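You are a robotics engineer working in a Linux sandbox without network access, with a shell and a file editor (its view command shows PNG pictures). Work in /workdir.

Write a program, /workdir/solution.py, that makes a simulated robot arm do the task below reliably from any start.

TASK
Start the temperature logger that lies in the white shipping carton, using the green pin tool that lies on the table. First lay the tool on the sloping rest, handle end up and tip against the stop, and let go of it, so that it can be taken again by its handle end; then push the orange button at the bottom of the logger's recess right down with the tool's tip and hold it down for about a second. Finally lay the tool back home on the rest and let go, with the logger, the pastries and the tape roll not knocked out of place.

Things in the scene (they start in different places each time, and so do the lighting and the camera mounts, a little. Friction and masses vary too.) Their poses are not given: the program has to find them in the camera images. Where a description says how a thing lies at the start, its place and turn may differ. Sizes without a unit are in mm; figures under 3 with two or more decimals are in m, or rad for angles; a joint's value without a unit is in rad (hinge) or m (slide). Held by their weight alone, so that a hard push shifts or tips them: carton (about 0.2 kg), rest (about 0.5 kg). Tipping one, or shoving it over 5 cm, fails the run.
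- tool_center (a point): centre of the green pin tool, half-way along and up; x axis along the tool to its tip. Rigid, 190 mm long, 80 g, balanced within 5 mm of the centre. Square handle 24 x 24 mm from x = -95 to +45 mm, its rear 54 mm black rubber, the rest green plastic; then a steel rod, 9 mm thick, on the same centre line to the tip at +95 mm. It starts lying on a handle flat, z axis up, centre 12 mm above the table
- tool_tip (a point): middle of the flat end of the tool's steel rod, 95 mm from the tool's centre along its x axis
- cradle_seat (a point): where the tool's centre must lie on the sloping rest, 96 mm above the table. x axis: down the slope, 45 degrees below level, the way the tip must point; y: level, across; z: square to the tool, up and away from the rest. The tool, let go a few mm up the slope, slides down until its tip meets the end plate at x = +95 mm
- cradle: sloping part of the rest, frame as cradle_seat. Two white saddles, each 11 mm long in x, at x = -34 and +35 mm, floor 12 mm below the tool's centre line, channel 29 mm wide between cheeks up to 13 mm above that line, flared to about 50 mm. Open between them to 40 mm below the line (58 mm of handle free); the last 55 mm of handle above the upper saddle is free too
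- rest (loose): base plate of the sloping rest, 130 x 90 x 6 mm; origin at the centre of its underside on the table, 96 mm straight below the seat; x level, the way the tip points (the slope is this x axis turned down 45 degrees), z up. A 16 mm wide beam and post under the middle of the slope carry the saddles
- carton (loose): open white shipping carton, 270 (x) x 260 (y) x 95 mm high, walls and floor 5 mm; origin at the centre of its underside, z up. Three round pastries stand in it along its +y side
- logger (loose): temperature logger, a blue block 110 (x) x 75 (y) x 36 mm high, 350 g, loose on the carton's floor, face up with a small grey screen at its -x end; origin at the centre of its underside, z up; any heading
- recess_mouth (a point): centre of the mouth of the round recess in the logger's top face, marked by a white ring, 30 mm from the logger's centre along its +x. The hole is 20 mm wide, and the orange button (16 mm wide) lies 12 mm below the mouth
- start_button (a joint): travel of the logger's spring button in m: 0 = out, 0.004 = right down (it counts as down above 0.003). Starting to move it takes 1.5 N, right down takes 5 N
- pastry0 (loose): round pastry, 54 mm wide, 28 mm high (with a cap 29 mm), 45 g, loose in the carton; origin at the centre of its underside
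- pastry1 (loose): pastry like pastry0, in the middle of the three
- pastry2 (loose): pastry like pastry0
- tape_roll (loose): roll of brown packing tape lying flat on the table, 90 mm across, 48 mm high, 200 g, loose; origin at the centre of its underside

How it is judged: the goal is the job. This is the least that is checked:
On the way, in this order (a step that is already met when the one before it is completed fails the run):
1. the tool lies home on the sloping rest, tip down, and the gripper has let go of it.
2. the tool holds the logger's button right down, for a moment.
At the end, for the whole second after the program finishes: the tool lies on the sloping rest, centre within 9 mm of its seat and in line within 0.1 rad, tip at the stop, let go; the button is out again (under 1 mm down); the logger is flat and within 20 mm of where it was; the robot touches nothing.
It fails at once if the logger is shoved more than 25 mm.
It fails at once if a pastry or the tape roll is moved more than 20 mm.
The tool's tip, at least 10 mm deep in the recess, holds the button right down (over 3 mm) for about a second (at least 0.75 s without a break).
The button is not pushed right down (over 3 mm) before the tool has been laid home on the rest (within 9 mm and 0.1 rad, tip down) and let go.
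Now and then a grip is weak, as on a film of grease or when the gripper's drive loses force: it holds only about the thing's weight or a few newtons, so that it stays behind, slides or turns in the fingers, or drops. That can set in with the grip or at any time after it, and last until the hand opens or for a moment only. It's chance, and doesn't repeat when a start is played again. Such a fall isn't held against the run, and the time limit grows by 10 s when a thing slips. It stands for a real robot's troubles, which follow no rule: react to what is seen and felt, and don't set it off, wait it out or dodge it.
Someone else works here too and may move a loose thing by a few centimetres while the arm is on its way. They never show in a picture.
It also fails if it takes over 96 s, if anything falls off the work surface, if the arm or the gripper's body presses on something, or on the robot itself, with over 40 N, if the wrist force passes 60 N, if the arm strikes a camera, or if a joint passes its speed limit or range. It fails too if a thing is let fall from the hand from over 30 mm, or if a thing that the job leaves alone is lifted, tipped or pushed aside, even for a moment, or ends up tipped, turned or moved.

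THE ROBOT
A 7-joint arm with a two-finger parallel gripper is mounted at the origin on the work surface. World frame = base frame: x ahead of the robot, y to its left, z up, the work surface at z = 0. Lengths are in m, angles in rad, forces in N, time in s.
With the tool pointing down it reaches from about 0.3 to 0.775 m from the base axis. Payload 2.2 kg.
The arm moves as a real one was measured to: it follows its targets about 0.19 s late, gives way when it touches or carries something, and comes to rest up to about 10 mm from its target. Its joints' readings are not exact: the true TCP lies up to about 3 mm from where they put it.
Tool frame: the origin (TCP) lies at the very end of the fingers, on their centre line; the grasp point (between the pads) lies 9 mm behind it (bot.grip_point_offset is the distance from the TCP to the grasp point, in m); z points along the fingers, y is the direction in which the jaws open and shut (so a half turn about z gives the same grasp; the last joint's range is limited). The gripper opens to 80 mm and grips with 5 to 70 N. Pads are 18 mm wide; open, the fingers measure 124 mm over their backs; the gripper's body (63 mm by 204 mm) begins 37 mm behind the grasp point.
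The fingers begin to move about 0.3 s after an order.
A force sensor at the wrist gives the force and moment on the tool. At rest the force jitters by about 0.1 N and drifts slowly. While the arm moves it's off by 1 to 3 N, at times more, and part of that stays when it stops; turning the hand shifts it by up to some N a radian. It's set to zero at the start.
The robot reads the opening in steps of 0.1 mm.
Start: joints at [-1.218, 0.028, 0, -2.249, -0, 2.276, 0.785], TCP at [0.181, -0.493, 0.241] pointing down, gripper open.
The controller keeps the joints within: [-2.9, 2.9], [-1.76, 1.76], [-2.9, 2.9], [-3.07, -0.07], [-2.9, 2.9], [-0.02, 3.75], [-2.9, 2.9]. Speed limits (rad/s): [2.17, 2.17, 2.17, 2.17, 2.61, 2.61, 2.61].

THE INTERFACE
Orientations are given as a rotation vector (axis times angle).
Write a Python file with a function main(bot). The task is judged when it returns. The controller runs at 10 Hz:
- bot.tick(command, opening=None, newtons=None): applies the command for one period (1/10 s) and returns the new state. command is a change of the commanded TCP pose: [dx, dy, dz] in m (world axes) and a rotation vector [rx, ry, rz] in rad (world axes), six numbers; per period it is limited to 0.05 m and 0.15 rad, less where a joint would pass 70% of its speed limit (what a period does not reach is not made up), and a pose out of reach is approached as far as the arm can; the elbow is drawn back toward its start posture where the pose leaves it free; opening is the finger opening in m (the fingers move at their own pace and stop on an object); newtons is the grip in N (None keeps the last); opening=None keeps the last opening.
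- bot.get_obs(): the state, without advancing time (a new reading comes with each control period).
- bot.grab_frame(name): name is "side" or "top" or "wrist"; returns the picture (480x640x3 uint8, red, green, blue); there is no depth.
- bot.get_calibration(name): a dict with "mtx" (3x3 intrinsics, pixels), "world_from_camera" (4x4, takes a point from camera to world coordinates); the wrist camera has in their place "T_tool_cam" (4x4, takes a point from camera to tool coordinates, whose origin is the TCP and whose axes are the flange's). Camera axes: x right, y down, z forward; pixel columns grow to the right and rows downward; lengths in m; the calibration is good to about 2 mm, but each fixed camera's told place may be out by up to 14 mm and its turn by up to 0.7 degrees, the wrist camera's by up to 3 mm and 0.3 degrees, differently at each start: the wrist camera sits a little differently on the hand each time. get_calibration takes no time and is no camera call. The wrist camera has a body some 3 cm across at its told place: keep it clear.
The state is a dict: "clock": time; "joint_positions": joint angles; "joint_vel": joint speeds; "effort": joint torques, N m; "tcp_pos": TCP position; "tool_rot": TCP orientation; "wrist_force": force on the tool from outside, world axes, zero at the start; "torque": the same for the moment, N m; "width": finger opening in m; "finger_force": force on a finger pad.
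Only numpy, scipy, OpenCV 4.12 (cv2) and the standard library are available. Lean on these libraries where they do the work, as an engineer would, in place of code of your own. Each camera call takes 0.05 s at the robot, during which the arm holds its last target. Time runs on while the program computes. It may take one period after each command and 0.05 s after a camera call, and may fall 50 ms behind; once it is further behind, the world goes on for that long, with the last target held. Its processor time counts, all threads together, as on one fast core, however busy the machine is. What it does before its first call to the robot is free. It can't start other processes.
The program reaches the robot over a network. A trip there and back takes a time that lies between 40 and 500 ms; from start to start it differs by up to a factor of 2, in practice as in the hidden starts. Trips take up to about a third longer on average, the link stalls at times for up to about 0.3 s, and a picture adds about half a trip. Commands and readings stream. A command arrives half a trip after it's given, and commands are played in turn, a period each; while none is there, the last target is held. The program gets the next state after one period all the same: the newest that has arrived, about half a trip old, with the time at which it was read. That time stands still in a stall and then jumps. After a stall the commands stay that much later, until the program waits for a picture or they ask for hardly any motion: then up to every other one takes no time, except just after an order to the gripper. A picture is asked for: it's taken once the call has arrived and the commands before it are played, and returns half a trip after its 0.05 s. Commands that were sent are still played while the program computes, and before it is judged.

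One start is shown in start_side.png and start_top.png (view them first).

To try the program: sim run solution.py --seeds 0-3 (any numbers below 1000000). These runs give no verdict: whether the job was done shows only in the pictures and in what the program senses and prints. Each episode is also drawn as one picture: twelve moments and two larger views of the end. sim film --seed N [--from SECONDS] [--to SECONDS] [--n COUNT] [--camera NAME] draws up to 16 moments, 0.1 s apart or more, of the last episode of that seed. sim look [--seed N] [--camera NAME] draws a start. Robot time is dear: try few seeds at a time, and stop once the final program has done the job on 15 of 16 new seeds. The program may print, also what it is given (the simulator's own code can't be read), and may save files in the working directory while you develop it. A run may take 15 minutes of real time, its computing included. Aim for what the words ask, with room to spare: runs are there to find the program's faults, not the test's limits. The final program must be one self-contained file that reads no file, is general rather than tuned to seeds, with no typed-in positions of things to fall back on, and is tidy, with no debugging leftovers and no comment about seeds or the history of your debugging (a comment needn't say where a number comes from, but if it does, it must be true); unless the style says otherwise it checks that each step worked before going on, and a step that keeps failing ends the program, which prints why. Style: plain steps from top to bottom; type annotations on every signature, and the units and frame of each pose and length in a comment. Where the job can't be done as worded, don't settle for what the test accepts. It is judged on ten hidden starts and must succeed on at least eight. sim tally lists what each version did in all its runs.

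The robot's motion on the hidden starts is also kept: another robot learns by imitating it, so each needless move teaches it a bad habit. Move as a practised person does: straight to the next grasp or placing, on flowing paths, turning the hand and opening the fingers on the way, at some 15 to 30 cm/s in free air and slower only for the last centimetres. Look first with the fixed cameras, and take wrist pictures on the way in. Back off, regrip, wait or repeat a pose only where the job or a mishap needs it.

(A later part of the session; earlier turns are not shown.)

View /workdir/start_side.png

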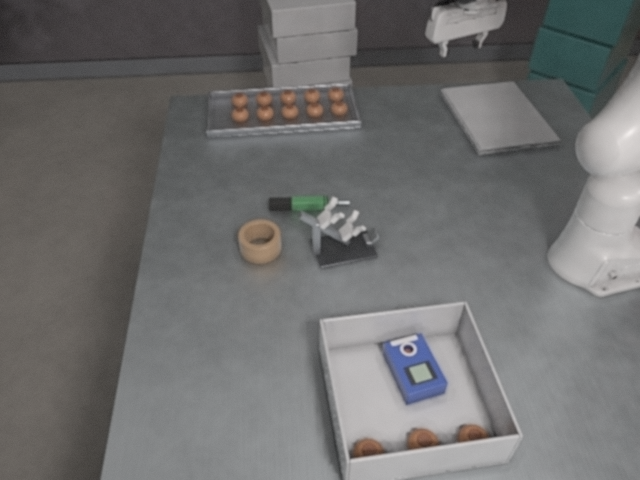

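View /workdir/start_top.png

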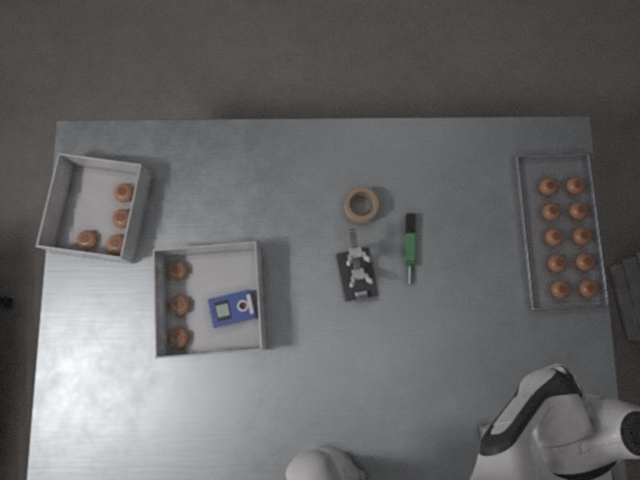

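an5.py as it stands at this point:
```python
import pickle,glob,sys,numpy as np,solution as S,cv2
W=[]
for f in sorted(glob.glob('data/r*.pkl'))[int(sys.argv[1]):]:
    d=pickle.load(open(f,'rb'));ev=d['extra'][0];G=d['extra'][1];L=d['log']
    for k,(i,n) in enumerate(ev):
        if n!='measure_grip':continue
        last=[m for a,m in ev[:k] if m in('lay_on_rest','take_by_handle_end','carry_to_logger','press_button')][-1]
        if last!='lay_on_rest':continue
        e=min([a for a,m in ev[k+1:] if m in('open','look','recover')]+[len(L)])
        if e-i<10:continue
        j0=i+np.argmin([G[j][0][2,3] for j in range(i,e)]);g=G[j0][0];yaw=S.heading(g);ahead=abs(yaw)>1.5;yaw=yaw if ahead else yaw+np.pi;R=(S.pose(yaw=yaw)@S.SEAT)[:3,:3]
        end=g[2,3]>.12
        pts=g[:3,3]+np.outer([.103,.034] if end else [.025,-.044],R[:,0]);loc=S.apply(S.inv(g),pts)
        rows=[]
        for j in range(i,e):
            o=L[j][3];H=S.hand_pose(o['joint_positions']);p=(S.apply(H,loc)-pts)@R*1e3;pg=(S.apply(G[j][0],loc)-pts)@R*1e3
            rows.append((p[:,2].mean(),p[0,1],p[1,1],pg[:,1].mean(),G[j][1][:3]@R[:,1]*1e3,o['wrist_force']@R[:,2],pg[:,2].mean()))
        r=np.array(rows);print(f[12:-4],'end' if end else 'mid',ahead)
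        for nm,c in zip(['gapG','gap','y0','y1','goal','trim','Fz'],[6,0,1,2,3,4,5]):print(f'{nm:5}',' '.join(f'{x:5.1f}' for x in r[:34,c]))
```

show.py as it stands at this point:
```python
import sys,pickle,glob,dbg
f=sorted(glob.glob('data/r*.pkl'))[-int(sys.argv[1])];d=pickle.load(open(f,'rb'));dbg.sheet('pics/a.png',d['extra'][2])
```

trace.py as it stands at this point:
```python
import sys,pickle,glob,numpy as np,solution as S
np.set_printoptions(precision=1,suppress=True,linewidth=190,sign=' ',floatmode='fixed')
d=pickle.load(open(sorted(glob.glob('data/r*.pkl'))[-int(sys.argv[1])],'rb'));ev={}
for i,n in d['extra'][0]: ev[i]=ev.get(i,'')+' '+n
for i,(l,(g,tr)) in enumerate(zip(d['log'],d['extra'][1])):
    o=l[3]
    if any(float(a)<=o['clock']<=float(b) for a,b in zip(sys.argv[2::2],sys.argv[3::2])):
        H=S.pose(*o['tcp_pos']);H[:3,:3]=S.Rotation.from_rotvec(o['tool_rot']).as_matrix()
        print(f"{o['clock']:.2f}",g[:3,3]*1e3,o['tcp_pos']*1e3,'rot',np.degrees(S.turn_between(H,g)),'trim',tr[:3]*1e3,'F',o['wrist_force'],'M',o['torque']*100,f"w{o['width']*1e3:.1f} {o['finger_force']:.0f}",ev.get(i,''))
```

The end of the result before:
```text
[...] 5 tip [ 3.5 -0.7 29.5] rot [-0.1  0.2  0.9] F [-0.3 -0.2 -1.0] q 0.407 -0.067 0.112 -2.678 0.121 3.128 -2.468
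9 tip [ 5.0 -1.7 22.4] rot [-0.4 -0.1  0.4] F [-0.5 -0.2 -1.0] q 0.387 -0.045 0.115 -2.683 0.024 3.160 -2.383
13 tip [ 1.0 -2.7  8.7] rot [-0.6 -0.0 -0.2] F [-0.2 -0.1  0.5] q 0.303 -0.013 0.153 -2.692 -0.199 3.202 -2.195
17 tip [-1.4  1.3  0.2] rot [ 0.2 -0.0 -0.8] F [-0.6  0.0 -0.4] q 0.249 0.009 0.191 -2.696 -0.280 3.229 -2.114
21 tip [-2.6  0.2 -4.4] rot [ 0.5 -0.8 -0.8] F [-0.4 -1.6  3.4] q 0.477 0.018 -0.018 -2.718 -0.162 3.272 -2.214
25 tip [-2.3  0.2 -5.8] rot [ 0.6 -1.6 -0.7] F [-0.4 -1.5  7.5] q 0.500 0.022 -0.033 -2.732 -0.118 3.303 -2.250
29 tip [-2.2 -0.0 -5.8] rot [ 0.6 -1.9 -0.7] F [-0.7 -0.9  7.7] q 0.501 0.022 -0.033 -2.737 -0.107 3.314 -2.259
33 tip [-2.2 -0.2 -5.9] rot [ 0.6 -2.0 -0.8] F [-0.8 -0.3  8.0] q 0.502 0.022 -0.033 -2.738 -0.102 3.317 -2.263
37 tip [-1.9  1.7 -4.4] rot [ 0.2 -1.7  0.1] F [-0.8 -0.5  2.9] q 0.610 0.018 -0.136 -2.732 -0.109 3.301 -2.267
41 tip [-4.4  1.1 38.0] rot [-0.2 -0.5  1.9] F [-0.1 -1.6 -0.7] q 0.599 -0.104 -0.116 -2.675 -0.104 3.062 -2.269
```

```bash
cd /workdir && python an5.py -1; grep -A60 'seed 12: ran' o.txt | tail -28 | cut -c1-150; python show.py 1
```

```bash
cd /workdir && python trace.py 1 31 36.8 | cut -c1-170
```

```text
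0201.2 mid False
gapG   76.3  72.8  65.9  56.7  47.1  38.6  31.8  26.6  22.7  19.5  16.8  14.0  11.2   8.4   5.6   3.1   1.2   0.3  -0.0  -0.0  -0.0  -0.0
gap    83.1  83.1  83.2  83.1  81.5  76.2  70.4  58.4  51.0  41.0  34.3  29.5  25.0  22.6  19.9  17.0  14.1  11.5   8.4   6.3   4.9   3.8
y0    -18.2 -18.4 -18.0 -17.4 -16.7 -15.2 -13.3  -8.7  -5.8  -2.0  -0.1   0.7   1.0   1.0   0.9   0.7   0.5   0.5   0.5   0.4   0.3   0.2
y1    -19.0 -19.1 -18.8 -18.3 -17.5 -15.7 -13.5  -8.5  -5.4  -1.7  -0.0   0.4   0.2   0.0  -0.2  -0.3  -0.3  -0.2   0.1   0.1   0.2   0.3
goal  -12.6 -11.4  -9.0  -5.9  -2.9  -0.9   0.1   0.3   0.2   0.2   0.2   0.1   0.1   0.1   0.1   0.0   0.0   0.0   0.0   0.0   0.0   0.0
trim   -3.0  -1.6  -0.3   1.0   2.1   3.1   3.8   4.4   4.8   5.0   5.0   4.9   4.8   4.7   4.6   4.6   4.6   4.6   4.6   4.5   4.5   4.4
Fz     -0.3  -0.4  -0.1  -0.3   0.2  -0.3  -0.1  -1.7  -0.4  -0.3  -0.8  -0.7  -1.6  -0.3  -0.5  -0.7  -0.1  -0.7  -0.0  -0.3  -0.4  -0.7
0201.2 end True
gapG   69.8  66.5  60.1  51.6  42.8  35.2  29.1  24.4  20.8  17.8  15.1  15.1  15.1  15.1  12.4   9.7   7.0   4.3   1.8  -0.0  10.4  11.3  14.4  20.4  27.7  33.8  36.9  37.8
gap    69.5  69.5  69.1  67.6  64.2  58.4  50.2  43.0  36.3  31.8  27.8  24.7  23.6  18.2  16.3  15.1  14.0  12.7  11.1  10.4   9.0   6.8   4.3   3.8   3.8   5.3   7.5  10.6
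y0     -6.2  -6.0  -5.4  -4.4  -3.2  -2.0  -1.0  -0.5  -0.7  -1.6  -2.6  -2.7  -2.7  -1.6  -0.9   0.0   1.2   1.9   1.9   1.7   1.9   1.9   1.9   2.4   2.4   3.6   4.9   5.9
y1     -5.7  -5.5  -5.0  -4.1  -3.0  -1.9  -0.9  -0.6  -0.8  -1.7  -2.6  -2.8  -2.7  -1.9  -1.2  -0.4   0.7   1.4   1.5   1.4   1.6   1.7   1.8   2.2   2.2   3.2   4.5   5.4
goal   -3.7  -3.4  -2.8  -1.9  -1.2  -0.7  -0.5  -0.4  -0.3  -0.3  -0.3  -0.3  -0.3  -0.3  -0.2  -0.2  -0.1  -0.1  -0.0   0.0   1.6   1.5   1.2   0.8   0.2  -0.2  -0.5  -0.5
trim    2.7   3.2   3.6   4.0   4.1   4.0   3.9   3.7   3.5   3.5   3.8   4.3   4.8   5.4   5.7   5.9   5.9   5.6   5.2   4.7   4.3   4.3   4.2   4.1   4.0   4.0   3.5   2.8
Fz     -0.7  -0.3  -0.0   0.0  -0.3  -0.3  -1.3  -0.6   0.8  -0.7  -0.4   0.2   0.4   0.8  -0.5  -0.4   0.3  -0.0   1.8   1.9   2.6   1.4   0.7  -0.4  -0.4  -0.0  -1.4  -0.5
0201.2 end True
gapG   40.4  38.1  33.8  28.5  23.3  19.2  15.9  13.1  10.5  10.5  10.5  10.5  10.5  10.5   7.9   5.3   2.6   0.0   5.9   6.8  10.0  16.1  23.5  29.6  32.8  33.7
gap    41.0  41.3  41.5  41.2  40.8  40.2  39.2  36.2  33.1  29.9  26.4  22.2  20.0  17.7  15.1  12.1   8.8   5.9   5.0   4.2   3.0   3.1   3.1   3.6   7.5  13.6
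y0     -6.0  -6.5  -7.0  -7.6  -7.7  -8.1  -8.6  -9.0  -8.7  -8.0  -7.1  -5.4  -3.9  -1.7   0.8   3.2   4.8   5.4   5.9   6.1   6.6   6.8   6.9   7.1   7.0   6.7
y1     -2.2  -2.5  -3.2  -4.0  -4.8  -5.9  -6.8  -7.5  -7.2  -6.6  -5.8  -4.3  -3.0  -1.2   0.9   2.9   4.2   4.7   5.1   5.4   5.7   5.9   6.0   6.2   6.3   6.2
goal   -3.7  -2.8  -1.7  -0.8  -0.4  -0.3  -0.3  -0.2  -0.2  -0.2  -0.2  -0.2  -0.2  -0.2  -0.1  -0.1  -0.1   0.0   5.0   4.9   4.2   3.0   1.5   0.3  -0.4  -0.5
trim   -1.3  -1.3  -1.1  -0.9  -0.4   0.2   1.1   2.2   3.8   5.5   7.1   8.6   9.7  10.5  10.8  10.5   9.8   8.7   7.4   7.4   7.3   7.0   6.7   6.3   5.9   5.5
Fz     -0.3  -0.6  -0.6  -0.6  -0.1  -0.5   0.2   0.1   0.1  -0.4  -0.7  -1.0  -0.8   0.1  -0.1  -0.3   0.6   3.0   3.4   3.0   0.8   0.4  -0.1  -1.1  -0.6  -1.4
0201.2 end True
gapG   42.7  40.5  36.4  31.2  26.3  22.5  19.4  16.6  16.6  16.6  16.6  13.9  11.1   8.3   5.6   3.1   1.2   0.3   0.0   0.0
gap    37.0  37.1  36.9  36.7  36.4  36.0  35.4  33.1  30.0  26.3  21.8  19.8  19.4  19.5  18.9  17.8  14.1  12.0   5.4   2.3
y0     -2.9  -3.0  -3.2  -3.6  -3.9  -4.5  -5.0  -5.1  -4.5  -3.6  -2.1  -1.2  -0.7  -0.6  -0.4  -0.3   0.2   0.4   0.9   1.0
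y1     -1.9  -1.9  -2.2  -2.6  -3.1  -3.9  -4.6  -4.9  -4.5  -3.7  -2.3  -1.6  -1.1  -0.9  -0.7  -0.5   0.0   0.2   0.7   0.8
goal   -5.0  -3.8  -2.2  -1.0  -0.5  -0.4  -0.4  -0.3  -0.3  -0.3  -0.3  -0.3  -0.2  -0.2  -0.1  -0.1  -0.0  -0.0  -0.0  -0.0
trim    3.0   2.3   1.5   1.0   0.8   1.0   1.3   1.8   2.5   3.4   4.1   4.6   4.8   5.0   5.1   5.1   5.2   5.1   4.9   4.7
Fz     -0.5  -0.6  -0.4  -0.8  -0.3  -0.2   0.1  -0.1   0.4   0.7  -1.1  -0.7  -0.2  -0.2  -0.1  -0.4   0.4   0.1   0.1  -0.2
       fit rest pos [ 643.7 -187.1    1.4] ypr [-170.7   -0.2    0.9] d [-4.   0.3  1.4] [-3.6 -0.2  0.9] sup 0.84
    30.1 lower_into_saddles
       seat offset [-14.9   1.9  11.3]
    the tool caught on the rest
       fit tool pos [ 635.2 -189.   140. ] ypr [-170.3   45.5    1.8] d [-0.5  0.2  0.5] [-0.1  0.2  0.2] sup 0.77
       held [-64.6  -0.7  -3.1] 27.1 tip [ 75.5  -0.9 140.6]
       fit rest pos [ 654.1 -186.7    1. ] ypr [-167.    -0.2    0.9] d [0.4 2.8 1. ] [-0.3 -0.2  0.9] sup 0.75
    33.5 lower_into_saddles
       seat offset [-16.6   5.6  11.4]
    the tool caught on the rest
       fit tool pos [ 643.1 -190.5  132.7] ypr [-165.9   45.1    1.5] d [ 0.2 -0.1 -0.2] [ 0.1 -0.1  0. ] sup 0.83
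       held [-64.8  -0.6  -2.8] 27.2 tip [ 75.5  -0.9 140.8]
       fit rest pos [ 661.3 -189.2    0.8] ypr [-165.6   -0.2    0.9] d [-1.   1.4  0.8] [ 1.4 -0.2  0.9] sup 0.77
    36.7 lower_into_saddles
       seat offset [-4.7  0.9  3.3]
      39.4 open err [-1.4  0.9 -1.6] [ 0.2 -0.2 -0.2] F [-0.4  0.   0.4] w 0.037609000000000004 ff 0.0 q [-0.17  1.06 -0.06 -0.81 -0.1   1.59 -2.81]
    39.4 back_off
       fit rest pos [ 661.4 -189.7   -1. ] ypr [-166.1   -0.2   -0.1] d [-1.2  3.5 -1. ] [-0.5 -0.2 -0.1] sup 0.6
       fit tool pos [ 661.3 -189.3   95.7] ypr [-165.2   44.8    1.2] d [-0.3 -0.6  0.7] [ 0.7 -0.1  0.6] sup 0.88
    done at 40.6 s: the logger is started and the tool lies home on the rest
    /workdir/data/r1799220201.2.pkl
seed 8: ran (33.85 s, 0.89 s of it while the program computed)
  peaks (forces smoothed over 0.04 s; joint_speed as a share of its limit): {'wrist_N': 8.57, 'joint_speed': 0.62}; upsets: ['pin_tool was moved 16 mm
  printed:
    0.0 pick_up
       fit tool pos [ 521.7 -253.5    8.7] ypr [121.    0.1  -0. ] d [ 0.4 -0.5 -3.3] [ 0.2  0.1 -0. ] sup 0.79
      6.6 close_on err [-2.   0.7  0. ] [ 0.1 -0.   0.5] F [0.9 0.7 0.7] w 0.023738000000000002 ff 49.7 q [-0.68  0.82  0.18 -1.67  0.13  2.03 -1.92]
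    6.6 carry_to_rest
```

```text
31.08 [ 684.0 -176.4  166.9] [ 673.4 -177.6  178.2] rot [-0.3 -0.1 -0.4] trim [-0.6 -3.7 -2.1] F [-0.6 -0.5  0.4] M [  0.2 -60.8  -0.4] w23.5 50 
31.18 [ 685.9 -176.1  164.7] [ 673.6 -176.7  171.9] rot [-0.4 -0.2 -0.5] trim [ 0.0 -3.6 -1.8] F [-0.0  0.9 -0.8] M [  1.8 -59.7  -0.1] w23.5 50 
31.29 [ 687.7 -175.8  162.6] [ 674.9 -175.6  167.5] rot [-0.4 -0.3 -0.5] trim [ 1.2 -3.6 -1.2] F [-0.3  0.7 -0.7] M [  2.5 -58.1  -1.0] w23.5 50 
31.38 [ 687.7 -175.8  162.6] [ 677.2 -175.0  165.8] rot [-0.3 -0.2 -0.4] trim [ 2.6 -3.9 -0.2] F [-1.0  0.1 -0.7] M [  2.1 -57.8  -1.5] w23.5 50 
31.42 [ 687.7 -175.8  162.6] [ 678.2 -174.8  165.4] rot [-0.3 -0.1 -0.4] trim [ 3.8 -4.3  0.7] F [-0.5  0.0  0.0] M [  1.2 -57.9  -0.9] w23.5 50 
31.58 [ 687.7 -175.8  162.6] [ 683.7 -174.7  163.9] rot [-0.1  0.4 -0.3] trim [ 4.8 -4.7  1.5] F [-1.1 -0.3  0.0] M [  2.6 -60.3  -1.5] w23.5 50 
31.68 [ 689.4 -175.6  160.5] [ 685.7 -175.0  163.5] rot [ 0.0  0.6 -0.3] trim [ 5.1 -4.9  1.8] F [-0.0  0.1 -0.7] M [  2.8 -58.0  -1.2] w23.5 50 
31.77 [ 690.9 -175.4  158.2] [ 687.2 -175.6  163.5] rot [ 0.1  0.8 -0.2] trim [ 5.3 -5.1  1.9] F [-0.2 -0.3 -0.8] M [  3.1 -56.0  -1.8] w23.5 50 
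31.89 [ 691.9 -175.3  155.3] [ 689.1 -176.3  164.1] rot [ 0.2  1.0 -0.2] trim [ 5.3 -5.1  1.8] F [-0.7  0.3 -0.3] M [  0.9 -54.2  -0.8] w23.5 50 
31.98 [ 692.3 -175.2  152.0] [ 691.0 -176.7  164.3] rot [ 0.3  1.3 -0.1] trim [ 4.8 -4.9  1.5] F [-0.5 -0.2 -0.6] M [  0.6 -55.8  -2.2] w23.5 50 
32.09 [ 692.5 -175.3  148.6] [ 692.5 -176.6  163.5] rot [ 0.3  1.2 -0.0] trim [ 4.0 -4.6  1.0] F [-1.4  0.9  1.3] M [  6.3 -21.1  -6.4] w23.5 50 
32.19 [ 692.5 -175.3  146.0] [ 692.9 -176.5  162.3] rot [ 0.3  0.8  0.1] trim [ 3.0 -4.3  0.4] F [-1.4  0.0  1.3] M [ -1.8 -12.1  -3.7] w23.5 50 
32.28 [ 692.9 -176.5  162.3] [ 693.4 -176.6  160.5] rot [ 0.0 -0.2  0.1] trim [ 2.0 -4.0  0.1] F [-1.6 -0.2  2.0] M [ -2.9 -14.9  -3.8] w23.5 50 
32.38 [ 692.2 -176.5  162.9] [ 693.7 -176.8  157.2] rot [ 0.0 -0.4  0.1] trim [ 2.0 -4.0  0.1] F [-1.4  0.5  0.7] M [ -3.3 -17.5  -1.9] w23.5 50 
32.48 [ 690.0 -176.7  164.8] [ 693.5 -176.9  153.2] rot [ 0.0 -0.6  0.1] trim [ 1.9 -4.0  1.2] F [-1.2 -0.8 -0.4] M [ -2.0 -26.8  -1.5] w23.5 50 
32.58 [ 685.6 -177.0  168.7] [ 693.7 -177.3  152.4] rot [ 0.2 -0.4  0.2] trim [ 1.9 -3.9  3.3] F [-0.9  1.2 -1.3] M [ 12.6 -40.3  -4.1] w23.5 50 
32.58 [ 680.3 -177.4  173.4] [ 693.7 -177.3  152.4] rot [ 0.2 -0.2  0.2] trim [ 1.8 -3.7  5.5] F [-0.9  1.2 -1.3] M [ 12.6 -40.3  -4.1] w23.5 50 
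32.78 [ 675.9 -177.8  177.2] [ 696.2 -177.8  157.7] rot [ 0.4  0.6  0.2] trim [ 1.8 -3.7  5.5] F [-0.8  0.4 -0.8] M [  6.1 -56.0  -2.2] w23.5 50 
32.88 [ 673.6 -177.9  179.2] [ 696.7 -178.9  161.6] rot [ 0.6  0.9  0.2] trim [ 1.1 -3.4  6.6] F [ 0.2  0.2 -1.7] M [  4.4 -60.4  -0.7] w23.5 50 
32.96 [ 673.0 -178.0  179.8] [ 696.0 -180.0  165.4] rot [ 0.6  1.1  0.3] trim [-0.0 -2.8  6.9] F [-0.4  0.5 -1.0] M [  4.3 -59.5  -1.4] w23.5 50 
33.08 [ 673.0 -178.0  179.8] [ 692.3 -181.4  172.7] rot [ 0.6  1.1  0.5] trim [-1.5 -2.0  6.8] F [-1.0 -0.7 -0.5] M [  3.5 -55.8  -1.0] w23.5 50  look
33.18 [ 673.0 -178.0  179.8] [ 688.6 -181.9  178.1] rot [ 0.6  1.0  0.6] trim [-3.2 -1.0  5.9] F [ 0.1 -0.1 -1.5] M [  1.5 -54.7  -0.3] w23.5 50 
33.66 [ 673.9 -177.8  179.7] [ 676.2 -177.7  182.6] rot [-0.0 -0.2  1.0] trim [-5.3  0.1  4.9] F [-0.4  0.7 -0.6] M [  3.7 -57.1  -1.2] w23.5 50  measure_grip lower_into_
33.76 [ 676.6 -177.2  179.0] [ 675.6 -177.5  182.2] rot [-0.0 -0.2  1.9] trim [-6.0 -0.1  4.2] F [ 0.3 -0.0 -0.5] M [  0.6 -58.5   0.4] w23.5 50 
33.86 [ 680.9 -176.3  177.2] [ 674.9 -177.0  181.7] rot [-0.0 -0.2  3.1] trim [-6.6 -0.4  3.5] F [ 0.4 -0.3 -0.5] M [  0.2 -56.7   0.3] w23.5 50 
33.97 [ 685.5 -175.3  174.2] [ 674.8 -176.0  181.2] rot [ 0.0 -0.3  3.6] trim [-7.0 -0.7  3.0] F [-0.4  0.2 -1.2] M [  0.6 -59.2   0.0] w23.5 50 
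34.05 [ 689.3 -174.5  170.8] [ 675.1 -174.9  181.1] rot [-0.0 -0.4  3.3] trim [-7.2 -1.3  2.6] F [-0.5 -0.0 -0.7] M [  2.8 -59.1  -0.5] w23.5 50 
34.16 [ 691.9 -173.9  167.6] [ 675.4 -173.2  180.8] rot [-0.2 -0.5  2.3] trim [-7.3 -1.9  2.0] F [-0.1  0.8 -0.6] M [  3.7 -60.9  -0.1] w23.5 50 
34.24 [ 694.1 -173.5  165.2] [ 675.6 -172.0  179.5] rot [-0.3 -0.6  1.7] trim [-7.2 -2.8  1.4] F [-0.2  0.4  0.1] M [  3.9 -58.5  -0.8] w23.5 50 
34.36 [ 695.9 -173.1  163.1] [ 676.4 -171.0  176.1] rot [-0.4 -0.8  1.3] trim [-6.8 -3.9  1.2] F [-0.7  0.6 -0.4] M [  4.6 -60.4  -1.4] w23.5 50 
34.45 [ 697.5 -172.7  161.1] [ 677.7 -171.0  172.9] rot [-0.4 -0.8  1.2] trim [-5.6 -5.2  1.3] F [-0.6 -0.1 -0.5] M [  4.6 -59.6  -1.0] w23.5 50 
34.53 [ 697.5 -172.7  161.1] [ 679.3 -171.2  170.0] rot [-0.3 -0.8  1.2] trim [-3.6 -6.5  1.5] F [-0.5  0.3 -1.1] M [  4.5 -61.1  -1.3] w23.5 50 
34.63 [ 697.5 -172.7  161.1] [ 681.5 -171.5  167.2] rot [-0.3 -0.7  1.1] trim [-1.0 -7.6  1.5] F [ 0.0  0.3 -0.8] M [  4.6 -59.9  -0.6] w23.5 50 
34.77 [ 697.5 -172.7  161.1] [ 685.1 -172.0  165.0] rot [-0.2 -0.4  1.0] trim [ 1.7 -8.4  1.5] F [ 0.6  0.3 -0.7] M [  5.1 -58.8   0.2] w23.5 50 
34.85 [ 697.5 -172.7  161.1] [ 687.5 -172.6  164.7] rot [-0.0 -0.1  1.0] trim [ 4.0 -9.0  1.5] F [ 0.4 -0.4 -0.9] M [  4.8 -59.9  -1.9] w23.5 50 
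34.95 [ 697.5 -172.7  161.1] [ 690.8 -173.6  164.8] rot [ 0.1  0.2  0.8] trim [ 6.1 -9.3  1.1] F [-0.5 -0.0 -0.3] M [  7.0 -57.1  -1.0] w23.5 50 
35.06 [ 699.2 -172.4  159.0] [ 694.3 -174.7  164.9] rot [ 0.2  0.6  0.5] trim [ 7.7 -9.2  0.2] F [-0.6  1.0 -0.5] M [  6.3 -57.1  -0.6] w23.5 50 
35.17 [ 700.5 -172.1  156.7] [ 697.8 -175.7  164.5] rot [ 0.3  1.0  0.2] trim [ 8.4 -8.8 -0.6] F [-0.5  0.1 -0.9] M [  7.3 -53.7  -0.7] w23.5 50 
35.27 [ 701.4 -171.9  153.9] [ 701.1 -176.1  163.3] rot [ 0.4  1.3 -0.0] trim [ 8.1 -8.1 -1.2] F [-1.4 -0.1 -0.6] M [ 18.5 -33.2  -7.2] w23.5 50 
35.36 [ 701.9 -171.9  150.6] [ 703.3 -176.0  161.4] rot [ 0.4  1.3 -0.2] trim [ 7.2 -7.2 -1.8] F [-1.9 -0.0  2.4] M [ 5.2 -1.0 -6.6] w23.5 50 
35.46 [ 703.3 -176.0  161.4] [ 704.6 -176.1  160.9] rot [ 0.0 -0.3 -0.1] trim [ 6.1 -6.2 -2.4] F [-1.6  0.6  3.5] M [-4.1 11.4 -5.5] w23.5 50 
35.56 [ 702.6 -176.0  162.0] [ 705.6 -176.1  160.4] rot [ 0.1 -0.4 -0.1] trim [ 6.1 -6.2 -2.4] F [-1.8  1.2  2.8] M [-6.0 17.6 -5.3] w23.5 50 
35.67 [ 700.3 -176.0  163.9] [ 706.0 -176.3  159.1] rot [ 0.2 -0.3 -0.2] trim [ 5.7 -6.1 -2.3] F [-1.4  0.4 -0.1] M [  9.0 -30.3  -5.0] w23.5 50 
35.76 [ 695.8 -176.0  167.7] [ 706.0 -176.5  159.2] rot [ 0.2  0.0 -0.3] trim [ 5.1 -6.0 -1.8] F [-0.9  0.6 -0.2] M [ 19.7 -40.5  -8.1] w23.5 50 
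35.87 [ 690.2 -175.9  172.3] [ 706.0 -176.6  159.2] rot [ 0.3  0.4 -0.3] trim [ 4.5 -5.8 -1.3] F [-0.6  1.2 -0.4] M [ 26.1 -42.3 -10.4] w23.5 50 
35.95 [ 685.7 -175.9  176.1] [ 705.9 -176.9  159.7] rot [ 0.4  0.7 -0.3] trim [ 3.9 -5.6 -0.9] F [-0.0  0.9 -1.4] M [ 25.0 -61.1  -8.7] w23.5 50 
36.07 [ 683.4 -175.9  178.1] [ 703.4 -177.7  162.4] rot [ 0.4  0.6 -0.2] trim [ 3.4 -5.3 -0.6] F [-0.3  0.6 -1.0] M [  7.1 -60.4  -0.2] w23.5 50 
36.17 [ 682.7 -175.9  178.6] [ 699.6 -178.6  166.7] rot [ 0.3  0.5 -0.1] trim [ 3.2 -4.9 -0.7] F [ 0.3  0.8 -1.5] M [  6.3 -58.5  -1.5] w23.5 50 
36.27 [ 682.7 -175.9  178.6] [ 695.9 -179.3  171.7] rot [ 0.2  0.4 -0.0] trim [ 3.0 -4.3 -1.0] F [ 0.3  0.8 -0.6] M [  3.8 -55.6  -0.4] w23.5 50  look
36.33 [ 682.7 -175.9  178.6] [ 693.9 -179.3  174.4] rot [ 0.2  0.3  0.0] trim [ 2.5 -3.5 -1.6] F [-0.2  1.2 -1.2] M [  4.8 -53.8   0.4] w23.5 50
```

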